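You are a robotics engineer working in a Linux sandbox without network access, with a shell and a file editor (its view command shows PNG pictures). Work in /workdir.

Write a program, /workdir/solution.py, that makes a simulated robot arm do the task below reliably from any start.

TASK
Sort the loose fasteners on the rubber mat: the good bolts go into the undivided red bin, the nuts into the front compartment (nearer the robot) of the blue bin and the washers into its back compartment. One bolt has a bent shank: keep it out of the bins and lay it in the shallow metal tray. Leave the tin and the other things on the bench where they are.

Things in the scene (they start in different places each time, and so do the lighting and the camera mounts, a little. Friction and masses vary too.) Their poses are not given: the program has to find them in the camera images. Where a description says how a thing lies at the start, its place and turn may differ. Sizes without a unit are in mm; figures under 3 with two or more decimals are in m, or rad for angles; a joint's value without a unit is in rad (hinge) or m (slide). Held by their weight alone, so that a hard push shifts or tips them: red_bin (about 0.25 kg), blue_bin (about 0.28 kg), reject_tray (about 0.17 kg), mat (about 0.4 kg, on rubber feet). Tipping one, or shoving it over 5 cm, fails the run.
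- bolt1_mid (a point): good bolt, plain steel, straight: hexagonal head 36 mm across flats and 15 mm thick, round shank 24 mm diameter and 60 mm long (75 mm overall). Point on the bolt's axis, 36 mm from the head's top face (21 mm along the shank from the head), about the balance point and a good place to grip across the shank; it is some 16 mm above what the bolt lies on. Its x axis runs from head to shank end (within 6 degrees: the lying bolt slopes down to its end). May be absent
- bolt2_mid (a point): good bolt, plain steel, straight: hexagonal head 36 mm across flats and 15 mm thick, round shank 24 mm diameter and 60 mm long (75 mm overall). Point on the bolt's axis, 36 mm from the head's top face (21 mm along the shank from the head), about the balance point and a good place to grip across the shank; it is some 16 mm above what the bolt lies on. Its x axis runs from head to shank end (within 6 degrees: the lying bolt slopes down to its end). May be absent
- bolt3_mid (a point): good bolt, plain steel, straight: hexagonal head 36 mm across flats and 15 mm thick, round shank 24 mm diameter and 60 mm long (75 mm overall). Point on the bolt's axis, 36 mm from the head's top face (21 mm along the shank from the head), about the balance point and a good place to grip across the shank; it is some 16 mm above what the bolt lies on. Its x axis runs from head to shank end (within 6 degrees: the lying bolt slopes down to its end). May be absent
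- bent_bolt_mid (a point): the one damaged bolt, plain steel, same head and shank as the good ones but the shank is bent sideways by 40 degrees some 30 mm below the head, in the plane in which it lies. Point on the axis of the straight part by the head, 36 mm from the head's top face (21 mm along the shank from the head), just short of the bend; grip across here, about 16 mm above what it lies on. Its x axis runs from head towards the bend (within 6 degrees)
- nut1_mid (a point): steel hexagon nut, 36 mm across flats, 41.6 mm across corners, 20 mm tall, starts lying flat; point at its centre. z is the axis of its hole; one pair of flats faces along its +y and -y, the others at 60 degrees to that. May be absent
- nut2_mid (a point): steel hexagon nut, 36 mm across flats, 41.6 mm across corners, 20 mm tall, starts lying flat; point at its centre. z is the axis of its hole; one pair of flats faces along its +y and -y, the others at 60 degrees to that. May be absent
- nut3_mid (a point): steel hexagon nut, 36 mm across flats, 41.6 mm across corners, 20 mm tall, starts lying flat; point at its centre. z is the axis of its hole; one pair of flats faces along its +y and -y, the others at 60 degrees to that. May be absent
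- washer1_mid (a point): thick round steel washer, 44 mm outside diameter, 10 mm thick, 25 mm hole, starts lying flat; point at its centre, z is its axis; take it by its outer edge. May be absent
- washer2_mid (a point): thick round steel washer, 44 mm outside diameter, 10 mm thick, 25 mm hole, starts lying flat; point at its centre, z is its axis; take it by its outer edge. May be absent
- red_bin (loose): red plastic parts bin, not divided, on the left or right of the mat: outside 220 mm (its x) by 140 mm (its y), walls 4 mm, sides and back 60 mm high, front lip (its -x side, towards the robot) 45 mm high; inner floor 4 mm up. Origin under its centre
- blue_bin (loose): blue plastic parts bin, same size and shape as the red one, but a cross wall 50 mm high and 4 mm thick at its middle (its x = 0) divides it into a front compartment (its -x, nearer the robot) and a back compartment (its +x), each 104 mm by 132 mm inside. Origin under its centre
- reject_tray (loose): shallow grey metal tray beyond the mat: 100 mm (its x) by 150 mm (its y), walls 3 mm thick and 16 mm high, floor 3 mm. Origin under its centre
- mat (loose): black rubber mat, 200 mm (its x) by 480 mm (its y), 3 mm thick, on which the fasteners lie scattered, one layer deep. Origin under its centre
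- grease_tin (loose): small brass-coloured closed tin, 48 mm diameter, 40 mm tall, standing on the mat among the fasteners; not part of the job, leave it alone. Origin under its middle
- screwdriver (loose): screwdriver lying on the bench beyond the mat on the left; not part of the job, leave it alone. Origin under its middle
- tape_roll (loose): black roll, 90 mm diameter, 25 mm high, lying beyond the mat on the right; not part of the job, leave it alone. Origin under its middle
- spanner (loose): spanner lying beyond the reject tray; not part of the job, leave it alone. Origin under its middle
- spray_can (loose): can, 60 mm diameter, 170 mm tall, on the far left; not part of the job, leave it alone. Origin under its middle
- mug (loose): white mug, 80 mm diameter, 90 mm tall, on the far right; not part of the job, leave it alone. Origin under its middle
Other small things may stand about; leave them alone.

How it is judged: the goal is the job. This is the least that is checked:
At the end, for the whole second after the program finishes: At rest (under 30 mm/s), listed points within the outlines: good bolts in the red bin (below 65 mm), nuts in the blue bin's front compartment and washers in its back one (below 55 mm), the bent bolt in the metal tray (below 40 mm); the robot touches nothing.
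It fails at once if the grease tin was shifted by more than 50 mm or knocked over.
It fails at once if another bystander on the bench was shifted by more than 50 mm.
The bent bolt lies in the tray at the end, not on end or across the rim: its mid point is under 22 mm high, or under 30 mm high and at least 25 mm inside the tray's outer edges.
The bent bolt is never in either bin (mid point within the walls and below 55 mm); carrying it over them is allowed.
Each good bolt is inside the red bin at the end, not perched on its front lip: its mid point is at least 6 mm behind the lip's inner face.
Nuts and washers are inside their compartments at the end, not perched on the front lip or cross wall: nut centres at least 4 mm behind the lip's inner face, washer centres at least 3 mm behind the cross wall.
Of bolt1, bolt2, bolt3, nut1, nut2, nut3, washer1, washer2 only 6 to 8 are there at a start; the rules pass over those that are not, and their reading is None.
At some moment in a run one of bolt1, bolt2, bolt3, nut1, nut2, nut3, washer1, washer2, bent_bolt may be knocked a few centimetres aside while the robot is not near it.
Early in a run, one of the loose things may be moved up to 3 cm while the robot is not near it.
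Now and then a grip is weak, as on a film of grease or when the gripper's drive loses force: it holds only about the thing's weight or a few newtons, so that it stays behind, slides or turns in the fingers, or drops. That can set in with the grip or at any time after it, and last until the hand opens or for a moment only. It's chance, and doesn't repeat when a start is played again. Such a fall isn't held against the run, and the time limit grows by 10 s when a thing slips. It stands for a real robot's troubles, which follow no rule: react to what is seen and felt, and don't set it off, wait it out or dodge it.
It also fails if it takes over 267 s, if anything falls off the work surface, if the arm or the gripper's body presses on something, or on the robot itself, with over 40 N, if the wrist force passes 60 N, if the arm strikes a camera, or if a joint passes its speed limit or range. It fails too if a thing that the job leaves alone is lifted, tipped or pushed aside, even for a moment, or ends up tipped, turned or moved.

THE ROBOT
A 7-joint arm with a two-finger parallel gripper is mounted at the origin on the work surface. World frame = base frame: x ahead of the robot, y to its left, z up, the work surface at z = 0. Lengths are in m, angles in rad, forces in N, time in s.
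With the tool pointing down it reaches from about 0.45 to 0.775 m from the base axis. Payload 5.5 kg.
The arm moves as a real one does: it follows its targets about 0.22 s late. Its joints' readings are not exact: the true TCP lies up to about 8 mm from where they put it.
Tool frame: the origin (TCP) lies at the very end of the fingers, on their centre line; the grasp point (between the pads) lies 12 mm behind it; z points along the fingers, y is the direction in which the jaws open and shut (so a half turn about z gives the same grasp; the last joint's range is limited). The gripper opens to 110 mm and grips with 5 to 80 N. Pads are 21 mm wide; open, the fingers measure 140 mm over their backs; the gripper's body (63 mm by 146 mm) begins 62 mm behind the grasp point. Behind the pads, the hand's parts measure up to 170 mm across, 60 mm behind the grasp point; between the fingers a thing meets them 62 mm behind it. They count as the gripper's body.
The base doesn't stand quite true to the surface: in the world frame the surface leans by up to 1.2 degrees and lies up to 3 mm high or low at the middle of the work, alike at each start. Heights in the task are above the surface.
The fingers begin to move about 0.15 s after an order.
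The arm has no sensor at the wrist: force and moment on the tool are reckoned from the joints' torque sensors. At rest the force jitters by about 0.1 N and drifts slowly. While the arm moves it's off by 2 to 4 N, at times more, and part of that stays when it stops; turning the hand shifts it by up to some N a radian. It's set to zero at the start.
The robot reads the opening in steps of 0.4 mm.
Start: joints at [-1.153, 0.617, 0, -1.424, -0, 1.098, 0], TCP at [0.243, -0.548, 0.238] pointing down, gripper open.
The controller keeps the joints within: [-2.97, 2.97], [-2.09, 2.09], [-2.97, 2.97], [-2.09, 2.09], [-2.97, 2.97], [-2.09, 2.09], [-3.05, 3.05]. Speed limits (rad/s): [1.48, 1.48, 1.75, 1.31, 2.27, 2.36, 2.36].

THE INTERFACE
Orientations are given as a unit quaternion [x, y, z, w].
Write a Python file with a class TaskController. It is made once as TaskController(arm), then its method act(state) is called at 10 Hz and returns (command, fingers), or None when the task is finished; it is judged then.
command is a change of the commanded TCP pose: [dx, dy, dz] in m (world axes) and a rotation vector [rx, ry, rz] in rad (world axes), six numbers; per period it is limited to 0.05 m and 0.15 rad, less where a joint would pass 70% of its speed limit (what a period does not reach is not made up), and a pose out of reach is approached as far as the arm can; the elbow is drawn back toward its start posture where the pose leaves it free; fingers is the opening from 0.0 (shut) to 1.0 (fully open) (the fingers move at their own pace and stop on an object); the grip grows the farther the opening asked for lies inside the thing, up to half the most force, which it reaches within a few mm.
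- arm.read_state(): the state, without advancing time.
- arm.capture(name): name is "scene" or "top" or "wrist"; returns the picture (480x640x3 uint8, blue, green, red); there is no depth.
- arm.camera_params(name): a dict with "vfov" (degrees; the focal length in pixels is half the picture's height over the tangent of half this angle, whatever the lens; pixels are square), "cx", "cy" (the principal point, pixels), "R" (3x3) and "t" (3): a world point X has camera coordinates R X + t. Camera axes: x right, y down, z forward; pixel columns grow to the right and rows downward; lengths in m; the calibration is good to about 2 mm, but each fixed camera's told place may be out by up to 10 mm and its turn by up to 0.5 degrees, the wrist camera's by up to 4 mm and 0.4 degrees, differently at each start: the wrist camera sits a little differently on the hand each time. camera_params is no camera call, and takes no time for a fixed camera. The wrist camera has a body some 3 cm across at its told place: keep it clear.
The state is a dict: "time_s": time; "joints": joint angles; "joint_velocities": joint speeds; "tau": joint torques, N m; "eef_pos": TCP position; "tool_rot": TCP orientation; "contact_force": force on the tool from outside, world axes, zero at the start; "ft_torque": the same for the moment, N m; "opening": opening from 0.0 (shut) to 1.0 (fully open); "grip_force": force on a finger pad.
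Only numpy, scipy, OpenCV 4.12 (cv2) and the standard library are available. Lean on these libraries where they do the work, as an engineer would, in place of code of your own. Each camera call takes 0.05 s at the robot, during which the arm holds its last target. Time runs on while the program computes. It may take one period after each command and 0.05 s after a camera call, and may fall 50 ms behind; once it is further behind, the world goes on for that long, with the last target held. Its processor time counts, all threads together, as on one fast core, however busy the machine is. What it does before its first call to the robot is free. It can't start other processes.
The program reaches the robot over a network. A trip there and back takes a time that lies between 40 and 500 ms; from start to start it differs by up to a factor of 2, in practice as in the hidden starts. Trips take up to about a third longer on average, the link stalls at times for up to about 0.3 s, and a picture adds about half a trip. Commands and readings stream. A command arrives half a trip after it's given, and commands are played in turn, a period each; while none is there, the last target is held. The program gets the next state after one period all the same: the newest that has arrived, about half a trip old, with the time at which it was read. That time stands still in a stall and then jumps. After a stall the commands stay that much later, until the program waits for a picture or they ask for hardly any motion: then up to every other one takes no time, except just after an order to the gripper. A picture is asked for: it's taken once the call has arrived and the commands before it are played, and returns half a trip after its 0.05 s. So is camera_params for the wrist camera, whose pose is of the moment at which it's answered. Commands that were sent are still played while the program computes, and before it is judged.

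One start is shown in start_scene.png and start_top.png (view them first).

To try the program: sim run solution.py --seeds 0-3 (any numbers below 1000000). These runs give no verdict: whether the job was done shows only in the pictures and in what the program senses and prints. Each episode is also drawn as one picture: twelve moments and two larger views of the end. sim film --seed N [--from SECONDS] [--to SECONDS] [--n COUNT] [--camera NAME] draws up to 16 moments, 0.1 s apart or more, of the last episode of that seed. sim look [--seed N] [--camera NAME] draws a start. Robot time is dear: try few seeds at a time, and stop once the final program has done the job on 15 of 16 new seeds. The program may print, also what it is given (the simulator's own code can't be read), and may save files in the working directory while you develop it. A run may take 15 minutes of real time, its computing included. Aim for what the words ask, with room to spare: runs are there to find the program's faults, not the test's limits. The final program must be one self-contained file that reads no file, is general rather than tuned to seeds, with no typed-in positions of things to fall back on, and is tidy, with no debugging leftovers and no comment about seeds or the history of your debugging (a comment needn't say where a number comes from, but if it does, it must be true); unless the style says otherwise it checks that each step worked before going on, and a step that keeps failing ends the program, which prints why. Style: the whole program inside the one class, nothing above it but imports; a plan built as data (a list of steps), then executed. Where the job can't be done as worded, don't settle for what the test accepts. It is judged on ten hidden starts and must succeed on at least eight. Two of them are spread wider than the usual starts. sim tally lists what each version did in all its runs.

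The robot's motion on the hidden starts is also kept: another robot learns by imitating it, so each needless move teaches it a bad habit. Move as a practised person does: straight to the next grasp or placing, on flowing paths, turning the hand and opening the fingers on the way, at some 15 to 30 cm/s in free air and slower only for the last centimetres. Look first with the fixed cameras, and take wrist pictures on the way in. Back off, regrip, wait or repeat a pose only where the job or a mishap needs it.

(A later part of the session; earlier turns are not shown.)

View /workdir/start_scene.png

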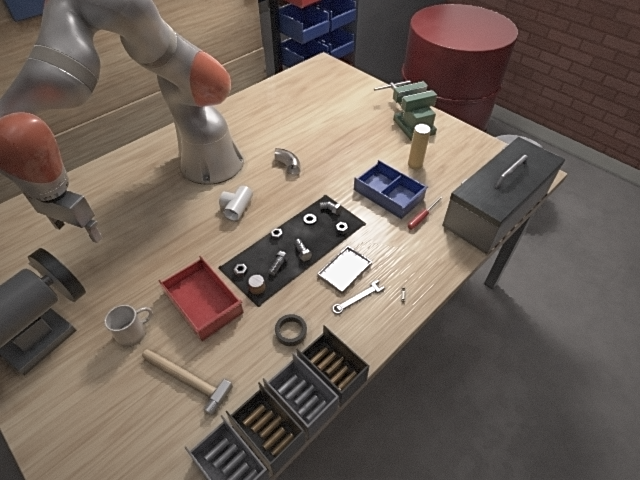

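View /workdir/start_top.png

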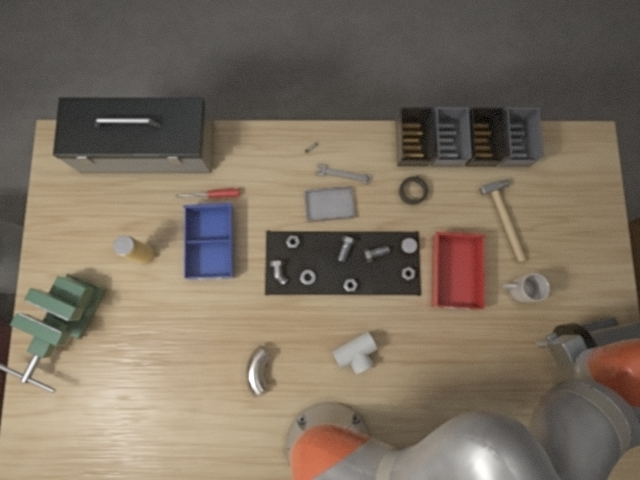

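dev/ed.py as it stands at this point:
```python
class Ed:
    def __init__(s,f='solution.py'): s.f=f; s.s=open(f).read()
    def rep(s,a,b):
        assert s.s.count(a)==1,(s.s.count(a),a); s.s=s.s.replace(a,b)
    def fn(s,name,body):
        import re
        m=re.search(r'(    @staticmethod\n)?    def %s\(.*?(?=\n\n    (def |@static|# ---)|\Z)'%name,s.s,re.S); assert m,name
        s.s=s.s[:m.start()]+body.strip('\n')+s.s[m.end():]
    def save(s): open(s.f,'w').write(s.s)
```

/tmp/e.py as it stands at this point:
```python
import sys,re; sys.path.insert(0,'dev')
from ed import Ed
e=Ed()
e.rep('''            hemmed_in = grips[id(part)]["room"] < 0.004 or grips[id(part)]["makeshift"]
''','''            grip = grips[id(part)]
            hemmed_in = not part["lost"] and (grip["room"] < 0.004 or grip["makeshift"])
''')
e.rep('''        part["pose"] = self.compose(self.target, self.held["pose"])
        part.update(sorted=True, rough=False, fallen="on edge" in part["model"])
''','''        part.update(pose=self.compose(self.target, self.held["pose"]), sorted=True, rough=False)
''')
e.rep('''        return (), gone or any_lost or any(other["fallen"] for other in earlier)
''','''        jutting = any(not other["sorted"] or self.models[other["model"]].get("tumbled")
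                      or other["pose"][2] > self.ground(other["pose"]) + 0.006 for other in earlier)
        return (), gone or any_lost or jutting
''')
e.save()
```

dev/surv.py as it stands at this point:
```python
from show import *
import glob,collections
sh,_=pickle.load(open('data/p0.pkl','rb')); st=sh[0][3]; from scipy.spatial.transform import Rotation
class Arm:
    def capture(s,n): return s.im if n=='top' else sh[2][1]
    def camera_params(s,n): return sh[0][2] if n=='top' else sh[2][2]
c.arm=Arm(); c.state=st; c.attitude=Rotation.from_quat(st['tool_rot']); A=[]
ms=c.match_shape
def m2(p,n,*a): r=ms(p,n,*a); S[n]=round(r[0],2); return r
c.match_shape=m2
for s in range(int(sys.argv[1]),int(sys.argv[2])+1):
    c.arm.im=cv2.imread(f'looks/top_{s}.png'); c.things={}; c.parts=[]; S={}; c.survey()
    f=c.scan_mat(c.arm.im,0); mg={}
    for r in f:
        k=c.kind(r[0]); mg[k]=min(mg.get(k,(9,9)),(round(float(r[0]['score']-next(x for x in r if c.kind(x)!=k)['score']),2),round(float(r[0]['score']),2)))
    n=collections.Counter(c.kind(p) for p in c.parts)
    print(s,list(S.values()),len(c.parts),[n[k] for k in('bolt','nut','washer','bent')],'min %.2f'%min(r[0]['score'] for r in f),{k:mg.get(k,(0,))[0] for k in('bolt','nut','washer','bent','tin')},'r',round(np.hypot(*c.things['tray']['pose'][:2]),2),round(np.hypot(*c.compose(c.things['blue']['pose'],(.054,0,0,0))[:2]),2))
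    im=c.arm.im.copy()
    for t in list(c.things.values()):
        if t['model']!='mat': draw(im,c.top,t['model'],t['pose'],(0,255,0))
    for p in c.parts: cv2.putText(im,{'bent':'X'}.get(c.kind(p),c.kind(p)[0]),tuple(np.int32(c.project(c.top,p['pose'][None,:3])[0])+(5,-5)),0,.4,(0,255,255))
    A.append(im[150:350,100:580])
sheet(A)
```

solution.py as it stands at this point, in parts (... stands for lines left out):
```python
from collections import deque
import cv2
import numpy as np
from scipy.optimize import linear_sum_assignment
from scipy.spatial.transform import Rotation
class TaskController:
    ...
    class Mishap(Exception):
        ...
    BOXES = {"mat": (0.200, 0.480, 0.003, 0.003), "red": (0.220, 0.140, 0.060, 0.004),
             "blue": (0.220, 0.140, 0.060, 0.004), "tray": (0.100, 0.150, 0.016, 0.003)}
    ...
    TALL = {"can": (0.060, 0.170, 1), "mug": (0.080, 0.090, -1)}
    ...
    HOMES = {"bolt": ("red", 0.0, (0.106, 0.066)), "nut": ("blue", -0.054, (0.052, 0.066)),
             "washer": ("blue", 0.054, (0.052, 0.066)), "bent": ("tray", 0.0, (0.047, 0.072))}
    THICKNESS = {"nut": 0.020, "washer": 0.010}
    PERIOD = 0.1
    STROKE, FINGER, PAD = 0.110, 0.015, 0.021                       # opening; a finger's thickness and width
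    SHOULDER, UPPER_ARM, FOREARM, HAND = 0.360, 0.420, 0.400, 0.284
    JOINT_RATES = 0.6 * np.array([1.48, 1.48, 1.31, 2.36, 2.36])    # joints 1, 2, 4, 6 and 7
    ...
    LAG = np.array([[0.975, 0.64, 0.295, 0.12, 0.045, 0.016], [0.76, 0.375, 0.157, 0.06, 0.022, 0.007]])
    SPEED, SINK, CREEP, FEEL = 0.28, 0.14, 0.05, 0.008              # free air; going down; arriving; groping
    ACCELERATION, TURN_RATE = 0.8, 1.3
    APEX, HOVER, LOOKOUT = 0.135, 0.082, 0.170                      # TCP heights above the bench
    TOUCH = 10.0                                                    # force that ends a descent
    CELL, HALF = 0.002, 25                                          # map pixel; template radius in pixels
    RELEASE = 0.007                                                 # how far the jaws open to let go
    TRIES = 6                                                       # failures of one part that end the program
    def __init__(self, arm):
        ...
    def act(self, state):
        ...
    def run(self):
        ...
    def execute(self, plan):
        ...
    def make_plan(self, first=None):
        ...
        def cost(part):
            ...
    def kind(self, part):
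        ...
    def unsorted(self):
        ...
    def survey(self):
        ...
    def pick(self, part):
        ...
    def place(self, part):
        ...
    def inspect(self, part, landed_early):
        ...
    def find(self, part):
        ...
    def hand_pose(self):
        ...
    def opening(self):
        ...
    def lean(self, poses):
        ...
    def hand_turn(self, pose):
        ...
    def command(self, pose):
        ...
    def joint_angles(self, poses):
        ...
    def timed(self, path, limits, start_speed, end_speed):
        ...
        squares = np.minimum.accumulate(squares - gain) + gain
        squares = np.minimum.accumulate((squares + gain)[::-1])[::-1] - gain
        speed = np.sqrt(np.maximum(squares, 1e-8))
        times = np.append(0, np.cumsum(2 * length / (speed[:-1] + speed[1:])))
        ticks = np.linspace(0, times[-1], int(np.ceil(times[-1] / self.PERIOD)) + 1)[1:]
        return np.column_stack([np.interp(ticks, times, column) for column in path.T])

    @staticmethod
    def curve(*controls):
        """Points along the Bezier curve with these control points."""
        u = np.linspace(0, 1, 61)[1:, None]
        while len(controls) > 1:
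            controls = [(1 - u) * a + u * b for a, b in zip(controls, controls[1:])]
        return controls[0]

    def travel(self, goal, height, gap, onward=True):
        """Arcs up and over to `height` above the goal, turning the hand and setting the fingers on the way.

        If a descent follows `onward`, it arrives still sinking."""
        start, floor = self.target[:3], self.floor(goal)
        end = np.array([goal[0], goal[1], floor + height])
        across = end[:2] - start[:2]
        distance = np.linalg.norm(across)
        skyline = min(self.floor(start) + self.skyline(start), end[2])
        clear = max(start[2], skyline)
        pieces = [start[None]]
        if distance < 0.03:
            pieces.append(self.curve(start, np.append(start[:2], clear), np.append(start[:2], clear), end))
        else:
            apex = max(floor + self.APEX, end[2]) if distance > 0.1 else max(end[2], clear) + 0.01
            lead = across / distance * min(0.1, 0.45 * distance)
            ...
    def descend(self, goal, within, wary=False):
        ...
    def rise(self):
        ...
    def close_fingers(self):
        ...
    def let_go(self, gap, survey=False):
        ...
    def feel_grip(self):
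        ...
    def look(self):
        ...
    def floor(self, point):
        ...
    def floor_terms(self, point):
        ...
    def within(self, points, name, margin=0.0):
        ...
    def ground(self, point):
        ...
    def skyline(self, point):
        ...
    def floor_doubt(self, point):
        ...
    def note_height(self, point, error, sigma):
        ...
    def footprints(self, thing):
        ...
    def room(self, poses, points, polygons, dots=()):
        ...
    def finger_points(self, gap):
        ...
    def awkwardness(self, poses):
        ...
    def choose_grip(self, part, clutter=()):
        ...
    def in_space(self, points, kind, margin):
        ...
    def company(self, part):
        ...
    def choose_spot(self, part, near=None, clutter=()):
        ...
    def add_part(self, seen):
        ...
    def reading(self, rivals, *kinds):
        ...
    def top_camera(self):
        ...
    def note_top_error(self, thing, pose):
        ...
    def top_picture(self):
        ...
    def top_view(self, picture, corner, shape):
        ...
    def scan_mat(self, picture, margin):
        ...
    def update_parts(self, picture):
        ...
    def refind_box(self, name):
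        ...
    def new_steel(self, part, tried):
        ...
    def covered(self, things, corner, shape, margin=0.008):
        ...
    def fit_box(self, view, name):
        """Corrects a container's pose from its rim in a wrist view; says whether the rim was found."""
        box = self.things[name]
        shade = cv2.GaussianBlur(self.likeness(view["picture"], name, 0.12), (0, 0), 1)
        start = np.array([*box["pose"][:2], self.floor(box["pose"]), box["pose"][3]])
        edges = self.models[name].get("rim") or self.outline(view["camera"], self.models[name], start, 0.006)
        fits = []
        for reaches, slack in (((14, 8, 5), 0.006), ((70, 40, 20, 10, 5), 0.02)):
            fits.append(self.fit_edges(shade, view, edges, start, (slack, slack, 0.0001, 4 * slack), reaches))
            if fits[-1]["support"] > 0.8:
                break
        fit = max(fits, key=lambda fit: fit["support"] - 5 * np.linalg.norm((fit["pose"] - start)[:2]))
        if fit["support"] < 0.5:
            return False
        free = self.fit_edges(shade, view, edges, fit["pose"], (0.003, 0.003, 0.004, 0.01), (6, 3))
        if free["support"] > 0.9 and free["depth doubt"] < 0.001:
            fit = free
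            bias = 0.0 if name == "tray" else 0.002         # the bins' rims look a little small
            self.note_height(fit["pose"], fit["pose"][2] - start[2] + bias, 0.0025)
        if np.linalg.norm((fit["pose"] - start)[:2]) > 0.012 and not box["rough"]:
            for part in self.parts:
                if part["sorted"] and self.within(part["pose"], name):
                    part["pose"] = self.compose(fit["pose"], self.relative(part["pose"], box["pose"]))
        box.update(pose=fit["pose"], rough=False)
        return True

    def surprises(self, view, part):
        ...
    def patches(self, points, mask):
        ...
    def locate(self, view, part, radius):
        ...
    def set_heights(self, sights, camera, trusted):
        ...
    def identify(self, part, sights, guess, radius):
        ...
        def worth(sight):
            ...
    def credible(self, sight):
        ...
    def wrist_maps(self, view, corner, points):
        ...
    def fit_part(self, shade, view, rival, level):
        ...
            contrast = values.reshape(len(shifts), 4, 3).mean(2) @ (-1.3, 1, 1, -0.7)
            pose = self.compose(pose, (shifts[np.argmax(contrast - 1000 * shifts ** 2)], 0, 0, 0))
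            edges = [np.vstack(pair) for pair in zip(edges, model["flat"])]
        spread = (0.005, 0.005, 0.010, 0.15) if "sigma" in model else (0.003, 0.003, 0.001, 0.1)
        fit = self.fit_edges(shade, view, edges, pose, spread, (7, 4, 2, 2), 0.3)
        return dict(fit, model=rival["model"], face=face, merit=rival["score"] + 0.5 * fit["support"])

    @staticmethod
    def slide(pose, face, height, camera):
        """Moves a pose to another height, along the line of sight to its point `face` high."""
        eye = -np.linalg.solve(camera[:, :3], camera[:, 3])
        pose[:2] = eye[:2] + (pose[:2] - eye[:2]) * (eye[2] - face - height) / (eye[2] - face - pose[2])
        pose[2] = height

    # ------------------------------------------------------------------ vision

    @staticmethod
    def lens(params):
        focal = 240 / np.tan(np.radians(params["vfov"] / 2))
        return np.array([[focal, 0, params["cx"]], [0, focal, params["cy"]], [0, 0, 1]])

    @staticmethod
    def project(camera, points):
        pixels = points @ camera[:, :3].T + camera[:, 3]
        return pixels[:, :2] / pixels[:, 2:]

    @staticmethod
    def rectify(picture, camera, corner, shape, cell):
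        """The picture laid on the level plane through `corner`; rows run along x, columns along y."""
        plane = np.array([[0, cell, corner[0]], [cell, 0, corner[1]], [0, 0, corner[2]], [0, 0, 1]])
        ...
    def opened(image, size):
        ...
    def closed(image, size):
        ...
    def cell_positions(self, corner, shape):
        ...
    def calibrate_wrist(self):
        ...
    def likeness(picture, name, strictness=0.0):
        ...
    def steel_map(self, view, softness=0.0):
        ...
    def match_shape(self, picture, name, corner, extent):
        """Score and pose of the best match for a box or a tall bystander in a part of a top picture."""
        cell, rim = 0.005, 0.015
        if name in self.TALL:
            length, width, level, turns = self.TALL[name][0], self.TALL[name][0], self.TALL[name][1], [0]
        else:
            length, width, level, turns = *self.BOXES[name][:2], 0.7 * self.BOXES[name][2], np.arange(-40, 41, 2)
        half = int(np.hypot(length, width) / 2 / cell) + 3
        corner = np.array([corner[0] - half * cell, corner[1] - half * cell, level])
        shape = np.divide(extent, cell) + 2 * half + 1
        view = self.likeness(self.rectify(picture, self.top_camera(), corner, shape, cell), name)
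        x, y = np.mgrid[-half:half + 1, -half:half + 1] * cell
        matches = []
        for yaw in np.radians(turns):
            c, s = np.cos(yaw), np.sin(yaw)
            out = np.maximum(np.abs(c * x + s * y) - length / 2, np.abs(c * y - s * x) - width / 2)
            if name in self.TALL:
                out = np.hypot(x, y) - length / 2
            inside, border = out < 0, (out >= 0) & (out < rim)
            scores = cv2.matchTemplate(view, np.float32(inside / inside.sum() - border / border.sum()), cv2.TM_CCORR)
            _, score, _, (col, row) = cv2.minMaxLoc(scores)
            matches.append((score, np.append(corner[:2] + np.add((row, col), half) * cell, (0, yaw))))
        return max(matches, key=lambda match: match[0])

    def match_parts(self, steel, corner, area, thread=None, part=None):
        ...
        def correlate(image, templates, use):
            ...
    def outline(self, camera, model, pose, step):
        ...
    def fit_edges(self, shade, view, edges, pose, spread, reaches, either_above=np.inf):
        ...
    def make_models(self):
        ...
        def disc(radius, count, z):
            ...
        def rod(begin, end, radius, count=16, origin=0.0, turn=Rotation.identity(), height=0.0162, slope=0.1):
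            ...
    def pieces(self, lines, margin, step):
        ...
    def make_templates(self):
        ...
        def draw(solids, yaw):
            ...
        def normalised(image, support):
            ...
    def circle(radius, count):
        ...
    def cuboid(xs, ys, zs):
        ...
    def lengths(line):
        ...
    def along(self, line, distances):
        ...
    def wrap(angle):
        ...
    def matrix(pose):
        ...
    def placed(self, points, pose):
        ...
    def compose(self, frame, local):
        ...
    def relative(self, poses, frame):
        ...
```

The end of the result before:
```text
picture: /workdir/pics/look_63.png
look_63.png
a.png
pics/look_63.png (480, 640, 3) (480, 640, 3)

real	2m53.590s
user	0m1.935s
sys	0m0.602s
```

```bash
cd /workdir && export OPENBLAS_NUM_THREADS=1; cp looks/top_102.png looks/top_100.png; cat > /tmp/e.py <<'E'
import sys,re; sys.path.insert(0,'dev')
from ed import Ed
e=Ed()
e.fn('likeness','''
    @staticmethod
    def likeness(picture, name):
        """How much each pixel has the colour of the named thing, from 0 to 1."""
        b, g, r = (np.float32(channel) for channel in cv2.split(picture))
        high = np.maximum(np.maximum(b, g), r) + 1
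        if name == "red":               # even where glare has paled it
            level = ((r - 2 * g + b) / high - 0.06) * 6
        elif name == "deep red":        # not where the bin mirrors the bench
            level = ((r - g) / high - 0.32) * 4
        elif name == "blue":
            level = ((b - r) / high - 0.05) * 2.5
        elif name == "mat":
            level = (0.65 - high / np.percentile(high, 70)) * 6 - np.abs(b - r) / 30
        else:
            level = np.minimum((0.25 - (high - np.minimum(np.minimum(b, g), r)) / high) * 9, high / 20 - 2)
        return np.clip(level, 0, 1)
''')
e.rep('''self.likeness(view["picture"], name, 0.12)''','''self.likeness(view["picture"], name.replace("red", "deep red"))''')
e.rep('''        x, y = np.mgrid[-half''','''        if name in ("red", "blue"):     # fill in what glare or parts have left blank
            outlines, _ = cv2.findContours(np.uint8(view > 0.5), cv2.RETR_EXTERNAL, cv2.CHAIN_APPROX_SIMPLE)
            view = cv2.drawContours(view, outlines, -1, 1, cv2.FILLED)
        x, y = np.mgrid[-half''')
e.save()
E
python3 /tmp/e.py; sed -i 's/^sheet(A)/[sheet(A[k:k+28],"pics\/%s.png"%"abcdef"[k\/\/28]) for k in range(0,len(A),28)]/; s/A.append(im\[150:350,100:580\])/cv2.putText(im,str(s),(105,170),0,.6,(255,255,0),2); A.append(im[150:350,100:580])/' dev/surv.py; python3 dev/surv.py 17 100 | cut -c1-150
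```

```text
17 [0.79, 0.68, 0.86, 0.67, 0.41, 0.54] 8 [3, 2, 2, 1] min 0.74 {'bolt': 0.05, 'nut': 0.16, 'washer': 0.22, 'bent': 0.06, 'tin': 0.27} r 0.68 0.67
18 [0.83, 0.59, 0.67, 0.74, 0.88, 0.65] 7 [2, 2, 2, 1] min 0.86 {'bolt': 0.07, 'nut': 0.07, 'washer': 0.22, 'bent': 0.06, 'tin': 0.25} r 0.7 0.72
19 [0.81, 0.83, 0.89, 0.77, 0.55, 0.33] 7 [2, 2, 2, 1] min 0.76 {'bolt': 0.03, 'nut': 0.13, 'washer': 0.23, 'bent': 0.05, 'tin': 0.27} r 0.69 0.52
20 [0.85, 0.87, 0.79, 0.84, 0.41, 0.7] 8 [3, 3, 1, 1] min 0.84 {'bolt': 0.06, 'nut': 0.11, 'washer': 0.22, 'bent': 0.11, 'tin': 0.27} r 0.69 0.69
21 [0.78, 0.85, 0.9, 0.8, 0.57, 0.74] 8 [3, 3, 1, 1] min 0.72 {'bolt': 0.03, 'nut': 0.1, 'washer': 0.24, 'bent': 0.07, 'tin': 0.29} r 0.72 0.74
22 [0.8, 0.66, 0.77, 0.56, 0.6, 0.45] 9 [3, 3, 2, 1] min 0.78 {'bolt': 0.03, 'nut': 0.12, 'washer': 0.26, 'bent': 0.07, 'tin': 0.26} r 0.67 0.57
23 [0.85, 0.69, 0.83, 0.68, 0.9, 0.33] 8 [3, 3, 1, 1] min 0.81 {'bolt': 0.03, 'nut': 0.1, 'washer': 0.27, 'bent': 0, 'tin': 0.24} r 0.7 0.74
24 [0.79, 0.87, 0.93, 0.75, 0.58, 0.44] 8 [3, 3, 1, 1] min 0.85 {'bolt': 0.07, 'nut': 0.1, 'washer': 0.24, 'bent': 0.07, 'tin': 0.27} r 0.7 0.66
25 [0.73, 0.71, 0.92, 0.51, 0.86, 0.32] 8 [2, 3, 2, 1] min 0.77 {'bolt': 0.04, 'nut': 0.17, 'washer': 0.24, 'bent': 0.06, 'tin': 0.28} r 0.71 0.57
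26 [0.84, 0.58, 0.86, 0.79, 0.47, 0.7] 8 [2, 3, 2, 1] min 0.83 {'bolt': 0.05, 'nut': 0.12, 'washer': 0.25, 'bent': 0.07, 'tin': 0.25} r 0.7 0.73
27 [0.8, 0.7, 0.89, 0.7, 0.89, 0.36] 8 [3, 2, 2, 1] min 0.85 {'bolt': 0.05, 'nut': 0.07, 'washer': 0.23, 'bent': 0.08, 'tin': 0.27} r 0.69 0.71
28 [0.79, 0.67, 0.89, 0.87, 0.85, 0.35] 9 [3, 3, 2, 1] min 0.85 {'bolt': 0.06, 'nut': 0.07, 'washer': 0.21, 'bent': 0.11, 'tin': 0.25} r 0.69 0.64
29 [0.77, 0.68, 0.84, 0.77, 0.84, 0.38] 9 [3, 3, 2, 1] min 0.84 {'bolt': 0.03, 'nut': 0.02, 'washer': 0.25, 'bent': 0, 'tin': 0.24} r 0.68 0.65
30 [0.8, 0.58, 0.69, 0.7, 0.68, 0.46] 8 [3, 3, 1, 1] min 0.85 {'bolt': 0.04, 'nut': 0.08, 'washer': 0.25, 'bent': 0.05, 'tin': 0.23} r 0.73 0.73
31 [0.83, 0.58, 0.83, 0.83, 0.88, 0.35] 9 [3, 3, 2, 1] min 0.81 {'bolt': 0.06, 'nut': 0.01, 'washer': 0.24, 'bent': 0.08, 'tin': 0.25} r 0.63 0.7
32 [0.78, 0.52, 0.67, 0.72, 0.8, 0.54] 8 [3, 2, 2, 1] min 0.81 {'bolt': 0.07, 'nut': 0.1, 'washer': 0.23, 'bent': 0.05, 'tin': 0.22} r 0.72 0.67
33 [0.82, 0.68, 0.8, 0.84, 0.84, 0.36] 9 [3, 3, 2, 1] min 0.81 {'bolt': 0.06, 'nut': 0.1, 'washer': 0.27, 'bent': 0.04, 'tin': 0.24} r 0.7 0.71
34 [0.73, 0.65, 0.88, 0.86, 0.87, 0.57] 8 [2, 3, 2, 1] min 0.64 {'bolt': 0.02, 'nut': 0.15, 'washer': 0.23, 'bent': 0.03, 'tin': 0.27} r 0.67 0.68
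35 [0.82, 0.64, 0.79, 0.6, 0.67, 0.68] 9 [3, 3, 2, 1] min 0.73 {'bolt': 0.01, 'nut': 0.11, 'washer': 0.27, 'bent': 0.07, 'tin': 0.26} r 0.69 0.76
36 [0.81, 0.55, 0.83, 0.63, 0.88, 0.38] 8 [2, 3, 2, 1] min 0.73 {'bolt': 0.03, 'nut': 0.1, 'washer': 0.26, 'bent': 0.07, 'tin': 0.27} r 0.68 0.69
37 [0.83, 0.62, 0.79, 0.7, 0.85, 0.37] 8 [2, 3, 2, 1] min 0.78 {'bolt': 0.05, 'nut': 0.06, 'washer': 0.26, 'bent': 0.02, 'tin': 0.24} r 0.68 0.63
38 [0.79, 0.78, 0.88, 0.68, 0.36, 0.6] 8 [2, 3, 2, 1] min 0.78 {'bolt': 0.03, 'nut': 0.14, 'washer': 0.2, 'bent': 0.07, 'tin': 0.28} r 0.7 0.7
39 [0.82, 0.58, 0.69, 0.45, 0.26, 0.55] 7 [2, 2, 2, 1] min 0.85 {'bolt': 0.07, 'nut': 0.06, 'washer': 0.24, 'bent': 0.11, 'tin': 0.24} r 0.69 0.71
40 [0.83, 0.56, 0.78, 0.81, 0.41, 0.66] 7 [3, 3, 0, 1] min 0.79 {'bolt': 0.06, 'nut': 0.11, 'washer': 0, 'bent': 0.06, 'tin': 0.25} r 0.71 0.73
41 [0.73, 0.85, 0.85, 0.4, 0.54, 0.67] 8 [2, 3, 2, 1] min 0.67 {'bolt': 0.06, 'nut': 0.16, 'washer': 0.21, 'bent': 0.04, 'tin': 0.26} r 0.72 0.63
42 [0.78, 0.75, 0.93, 0.72, 0.87, 0.36] 9 [3, 3, 2, 1] min 0.71 {'bolt': 0.04, 'nut': 0.15, 'washer': 0.22, 'bent': 0.02, 'tin': 0.27} r 0.66 0.62
43 [0.83, 0.56, 0.79, 0.83, 0.86, 0.42] 9 [3, 3, 2, 1] min 0.80 {'bolt': 0.03, 'nut': 0.09, 'washer': 0.27, 'bent': 0.07, 'tin': 0.24} r 0.68 0.68
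44 [0.81, 0.78, 0.86, 0.73, 0.82, 0.48] 9 [3, 3, 2, 1] min 0.68 {'bolt': 0.11, 'nut': 0.08, 'washer': 0.26, 'bent': 0.1, 'tin': 0.08} r 0.71 0.68
45 [0.87, 0.65, 0.76, 0.81, 0.07, 0.79] 7 [3, 3, 0, 1] min 0.85 {'bolt': 0.07, 'nut': 0.09, 'washer': 0, 'bent': 0.04, 'tin': 0.24} r 0.72 0.74
46 [0.83, 0.73, 0.85, 0.62, 0.87, 0.32] 7 [2, 2, 2, 1] min 0.83 {'bolt': 0.07, 'nut': 0.06, 'washer': 0.25, 'bent': 0.03, 'tin': 0.24} r 0.69 0.66
47 [0.83, 0.66, 0.81, 0.68, 0.86, 0.45] 7 [2, 2, 2, 1] min 0.86 {'bolt': 0.07, 'nut': 0, 'washer': 0.25, 'bent': 0.06, 'tin': 0.23} r 0.67 0.74
48 [0.8, 0.61, 0.78, 0.76, 0.45, 0.5] 8 [3, 3, 1, 1] min 0.85 {'bolt': 0.05, 'nut': 0.08, 'washer': 0.28, 'bent': 0.06, 'tin': 0.26} r 0.72 0.69
49 [0.79, 0.66, 0.92, 0.84, 0.91, 0.4] 9 [3, 3, 2, 1] min 0.83 {'bolt': 0.06, 'nut': 0.1, 'washer': 0.26, 'bent': 0.09, 'tin': 0.25} r 0.66 0.7
50 [0.8, 0.66, 0.89, 0.78, 0.77, 0.41] 8 [2, 3, 2, 1] min 0.85 {'bolt': 0.04, 'nut': 0.07, 'washer': 0.2, 'bent': 0.09, 'tin': 0.25} r 0.68 0.6
51 [0.77, 0.56, 0.59, 0.79, 0.53, 0.61] 9 [3, 3, 2, 1] min 0.81 {'bolt': 0.05, 'nut': 0.11, 'washer': 0.26, 'bent': 0.07, 'tin': 0.25} r 0.74 0.71
52 [0.79, 0.77, 0.87, 0.72, 0.85, 0.43] 7 [2, 2, 2, 1] min 0.86 {'bolt': 0.06, 'nut': 0.08, 'washer': 0.23, 'bent': 0.07, 'tin': 0.25} r 0.69 0.66
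53 [0.82, 0.66, 0.78, 0.52, 0.44, 0.56] 8 [2, 3, 2, 1] min 0.86 {'bolt': 0.07, 'nut': 0.05, 'washer': 0.24, 'bent': 0.09, 'tin': 0.25} r 0.69 0.69
54 [0.78, 0.56, 0.79, 0.45, 0.25, 0.5] 7 [3, 1, 2, 1] min 0.79 {'bolt': 0.05, 'nut': 0.13, 'washer': 0.25, 'bent': 0.09, 'tin': 0.25} r 0.66 0.76
55 [0.82, 0.63, 0.78, 0.81, 0.17, 0.66] 8 [2, 3, 2, 1] min 0.85 {'bolt': 0.05, 'nut': 0.09, 'washer': 0.2, 'bent': 0.05, 'tin': 0.25} r 0.67 0.64
56 [0.81, 0.73, 0.89, 0.72, 0.87, 0.19] 8 [3, 3, 1, 1] min 0.85 {'bolt': 0.06, 'nut': 0.07, 'washer': 0.24, 'bent': 0.07, 'tin': 0.25} r 0.71 0.74
57 [0.86, 0.61, 0.65, 0.7, 0.47, 0.55] 7 [2, 2, 2, 1] min 0.85 {'bolt': 0.07, 'nut': 0.1, 'washer': 0.23, 'bent': 0.06, 'tin': 0.24} r 0.7 0.65
58 [0.78, 0.76, 0.9, 0.65, 0.38, 0.35] 9 [4, 2, 2, 1] min 0.74 {'bolt': 0.02, 'nut': 0.11, 'washer': 0.28, 'bent': 0.08, 'tin': 0.0} r 0.69 0.67
59 [0.82, 0.7, 0.74, 0.61, 0.87, 0.63] 9 [3, 3, 2, 1] min 0.72 {'bolt': 0.04, 'nut': 0.09, 'washer': 0.23, 'bent': 0.08, 'tin': 0.27} r 0.68 0.63
60 [0.83, 0.61, 0.83, 0.59, 0.83, 0.33] 8 [3, 3, 1, 1] min 0.71 {'bolt': 0.05, 'nut': 0.13, 'washer': 0.26, 'bent': 0.07, 'tin': 0.24} r 0.7 0.75
61 [0.84, 0.57, 0.75, 0.62, 0.69, 0.62] 7 [1, 3, 2, 1] min 0.82 {'bolt': 0.04, 'nut': 0.03, 'washer': 0.25, 'bent': 0.06, 'tin': 0.25} r 0.71 0.65
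62 [0.82, 0.59, 0.82, 0.82, 0.47, 0.74] 9 [3, 3, 2, 1] min 0.86 {'bolt': 0.08, 'nut': 0.03, 'washer': 0.18, 'bent': 0.04, 'tin': 0.24} r 0.66 0.7
63 [0.78, 0.68, 0.88, 0.71, 0.87, 0.4] 9 [3, 3, 2, 1] min 0.71 {'bolt': 0.04, 'nut': 0.14, 'washer': 0.25, 'bent': 0.03, 'tin': 0.28} r 0.71 0.66
64 [0.88, 0.6, 0.63, 0.8, 0.39, 0.69] 8 [2, 3, 2, 1] min 0.80 {'bolt': 0.07, 'nut': 0.08, 'washer': 0.23, 'bent': 0.09, 'tin': 0.24} r 0.72 0.74
65 [0.76, 0.57, 0.67, 0.77, 0.16, 0.49] 9 [3, 3, 2, 1] min 0.64 {'bolt': 0.11, 'nut': 0.08, 'washer': 0.26, 'bent': 0.08, 'tin': 0.25} r 0.73 0.73
66 [0.81, 0.59, 0.8, 0.67, 0.87, 0.71] 9 [3, 3, 2, 1] min 0.82 {'bolt': 0.05, 'nut': 0.07, 'washer': 0.25, 'bent': 0.09, 'tin': 0.13} r 0.7 0.68
67 [0.85, 0.79, 0.84, 0.81, 0.85, 0.43] 7 [3, 2, 1, 1] min 0.85 {'bolt': 0.05, 'nut': 0.12, 'washer': 0.22, 'bent': 0.09, 'tin': 0.25} r 0.7 0.7
68 [0.78, 0.57, 0.76, 0.69, 0.85, 0.15] 9 [3, 3, 2, 1] min 0.79 {'bolt': 0.05, 'nut': 0.11, 'washer': 0.28, 'bent': 0.09, 'tin': 0.25} r 0.69 0.72
69 [0.83, 0.62, 0.85, 0.77, 0.84, 0.31] 7 [3, 1, 2, 1] min 0.80 {'bolt': 0.06, 'nut': 0.13, 'washer': 0.27, 'bent': 0.07, 'tin': 0.26} r 0.72 0.72
70 [0.79, 0.74, 0.86, 0.74, 0.82, 0.39] 9 [3, 3, 2, 1] min 0.80 {'bolt': 0.04, 'nut': 0.13, 'washer': 0.25, 'bent': 0.06, 'tin': 0.27} r 0.72 0.74
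71 [0.65, 0.72, 0.72, 0.64, 0.52, 0.66] 9 [3, 3, 2, 1] min 0.76 {'bolt': 0.04, 'nut': 0.07, 'washer': 0.24, 'bent': 0.05, 'tin': 0.27} r 0.72 0.74
72 [0.8, 0.81, 0.91, 0.67, 0.9, 0.3] 9 [3, 3, 2, 1] min 0.78 {'bolt': 0.05, 'nut': 0.08, 'washer': 0.26, 'bent': 0.08, 'tin': 0.27} r 0.73 0.73
73 [0.8, 0.59, 0.7, 0.67, 0.44, 0.59] 8 [3, 2, 2, 1] min 0.79 {'bolt': 0.05, 'nut': 0.08, 'washer': 0.26, 'bent': 0.09, 'tin': 0.25} r 0.68 0.76
74 [0.8, 0.61, 0.78, 0.58, 0.46, 0.68] 8 [3, 2, 2, 1] min 0.85 {'bolt': 0.06, 'nut': 0.09, 'washer': 0.19, 'bent': 0.09, 'tin': 0.25} r 0.7 0.76
75 [0.83, 0.64, 0.83, 0.79, 0.82, 0.44] 7 [3, 1, 2, 1] min 0.85 {'bolt': 0.06, 'nut': 0, 'washer': 0.25, 'bent': 0.06, 'tin': 0.24} r 0.67 0.67
76 [0.82, 0.56, 0.79, 0.71, 0.68, 0.62] 7 [3, 1, 2, 1] min 0.79 {'bolt': 0.04, 'nut': 0.1, 'washer': 0.26, 'bent': 0.05, 'tin': 0.24} r 0.7 0.62
77 [0.8, 0.61, 0.74, 0.77, 0.84, 0.3] 9 [3, 3, 2, 1] min 0.85 {'bolt': 0.07, 'nut': 0.06, 'washer': 0.25, 'bent': 0.09, 'tin': 0.25} r 0.66 0.64
78 [0.8, 0.62, 0.73, 0.58, 0.42, 0.41] 9 [3, 3, 2, 1] min 0.82 {'bolt': 0.05, 'nut': 0.1, 'washer': 0.25, 'bent': 0.07, 'tin': 0.23} r 0.71 0.69
79 [0.63, 0.61, 0.87, 0.68, 0.9, 0.37] 6 [1, 3, 1, 1] min 0.70 {'bolt': 0.02, 'nut': 0.06, 'washer': 0.28, 'bent': 0.05, 'tin': 0.26} r 0.68 0.62
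80 [0.83, 0.59, 0.85, 0.72, 0.88, 0.44] 8 [3, 2, 2, 1] min 0.83 {'bolt': 0.05, 'nut': 0.07, 'washer': 0.22, 'bent': 0.08, 'tin': 0.25} r 0.68 0.69
81 [0.83, 0.66, 0.85, 0.71, 0.87, 0.4] 8 [3, 2, 2, 1] min 0.69 {'bolt': 0.01, 'nut': 0.1, 'washer': 0.27, 'bent': 0.05, 'tin': 0.25} r 0.69 0.73
82 [0.84, 0.64, 0.86, 0.72, 0.84, 0.41] 7 [2, 3, 1, 1] min 0.84 {'bolt': 0.07, 'nut': 0.11, 'washer': 0.22, 'bent': 0.09, 'tin': 0.26} r 0.71 0.66
83 [0.8, 0.77, 0.92, 0.62, 0.84, 0.32] 8 [3, 3, 1, 1] min 0.82 {'bolt': 0.05, 'nut': 0.13, 'washer': 0.26, 'bent': 0.03, 'tin': 0.26} r 0.72 0.68
84 [0.81, 0.57, 0.68, 0.59, 0.37, 0.57] 8 [3, 2, 2, 1] min 0.72 {'bolt': 0.06, 'nut': 0.08, 'washer': 0.24, 'bent': 0.06, 'tin': 0.24} r 0.67 0.65
85 [0.76, 0.75, 0.91, 0.74, 0.87, 0.4] 9 [3, 3, 2, 1] min 0.69 {'bolt': 0.01, 'nut': 0.13, 'washer': 0.25, 'bent': 0.04, 'tin': 0.25} r 0.71 0.7
86 [0.79, 0.88, 0.71, 0.86, 0.85, 0.35] 9 [3, 3, 2, 1] min 0.77 {'bolt': 0.01, 'nut': 0.14, 'washer': 0.24, 'bent': 0.1, 'tin': 0.27} r 0.68 0.56
87 [0.82, 0.64, 0.75, 0.81, 0.45, 0.65] 9 [3, 3, 2, 1] min 0.86 {'bolt': 0.07, 'nut': 0.08, 'washer': 0.24, 'bent': 0.09, 'tin': 0.25} r 0.69 0.72
88 [0.83, 0.71, 0.87, 0.76, 0.86, 0.35] 8 [3, 2, 2, 1] min 0.75 {'bolt': 0.04, 'nut': 0.12, 'washer': 0.25, 'bent': 0.05, 'tin': 0.24} r 0.66 0.66
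89 [0.84, 0.6, 0.83, 0.69, 0.76, 0.47] 7 [3, 2, 1, 1] min 0.84 {'bolt': 0.02, 'nut': 0, 'washer': 0.26, 'bent': 0.06, 'tin': 0.24} r 0.7 0.68
90 [0.77, 0.57, 0.84, 0.76, 0.43, 0.67] 9 [3, 3, 2, 1] min 0.84 {'bolt': 0.05, 'nut': 0.09, 'washer': 0.24, 'bent': 0.06, 'tin': 0.25} r 0.67 0.64
91 [0.81, 0.62, 0.63, 0.84, 0.9, 0.6] 9 [3, 3, 2, 1] min 0.85 {'bolt': 0.06, 'nut': 0.09, 'washer': 0.23, 'bent': 0.08, 'tin': 0.25} r 0.68 0.67
92 [0.81, 0.63, 0.83, 0.72, 0.91, 0.36] 7 [2, 3, 1, 1] min 0.80 {'bolt': 0.05, 'nut': 0.09, 'washer': 0.27, 'bent': 0.09, 'tin': 0.25} r 0.7 0.72
93 [0.76, 0.57, 0.77, 0.79, 0.39, 0.47] 8 [3, 2, 2, 1] min 0.80 {'bolt': 0.03, 'nut': 0.09, 'washer': 0.24, 'bent': 0.08, 'tin': 0.25} r 0.72 0.75
94 [0.8, 0.55, 0.74, 0.78, 0.57, 0.65] 9 [3, 3, 2, 1] min 0.82 {'bolt': 0.06, 'nut': 0.08, 'washer': 0.24, 'bent': 0.07, 'tin': 0.24} r 0.67 0.6
95 [0.84, 0.78, 0.92, 0.84, 0.5, 0.58] 8 [2, 3, 2, 1] min 0.87 {'bolt': 0.05, 'nut': 0, 'washer': 0.21, 'bent': 0.08, 'tin': 0.27} r 0.69 0.68
96 [0.83, 0.84, 0.93, 0.63, 0.65, 0.4] 8 [3, 2, 2, 1] min 0.74 {'bolt': 0.03, 'nut': 0.14, 'washer': 0.24, 'bent': 0.01, 'tin': 0.25} r 0.7 0.66
97 [0.78, 0.8, 0.93, 0.86, 0.88, 0.28] 9 [3, 3, 2, 1] min 0.81 {'bolt': 0.05, 'nut': 0.16, 'washer': 0.22, 'bent': 0.07, 'tin': 0.26} r 0.71 0.62
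98 [0.85, 0.64, 0.48, 0.85, 0.36, 0.72] 7 [2, 2, 2, 1] min 0.77 {'bolt': 0.04, 'nut': 0.14, 'washer': 0.25, 'bent': 0.04, 'tin': 0.27} r 0.64 0.66
99 [0.82, 0.55, 0.77, 0.79, 0.44, 0.66] 7 [2, 2, 2, 1] min 0.77 {'bolt': 0.03, 'nut': 0.09, 'washer': 0.27, 'bent': 0.05, 'tin': 0.24} r 0.7 0.71
100 [0.81, 0.51, 0.79, 0.59, 0.88, 0.72] 8 [3, 2, 2, 1] min 0.71 {'bolt': 0.04, 'nut': 0.08, 'washer': 0.28, 'bent': 0.05, 'tin': 0.25} r 0.7 0.65
```

View /workdir/pics/b.png

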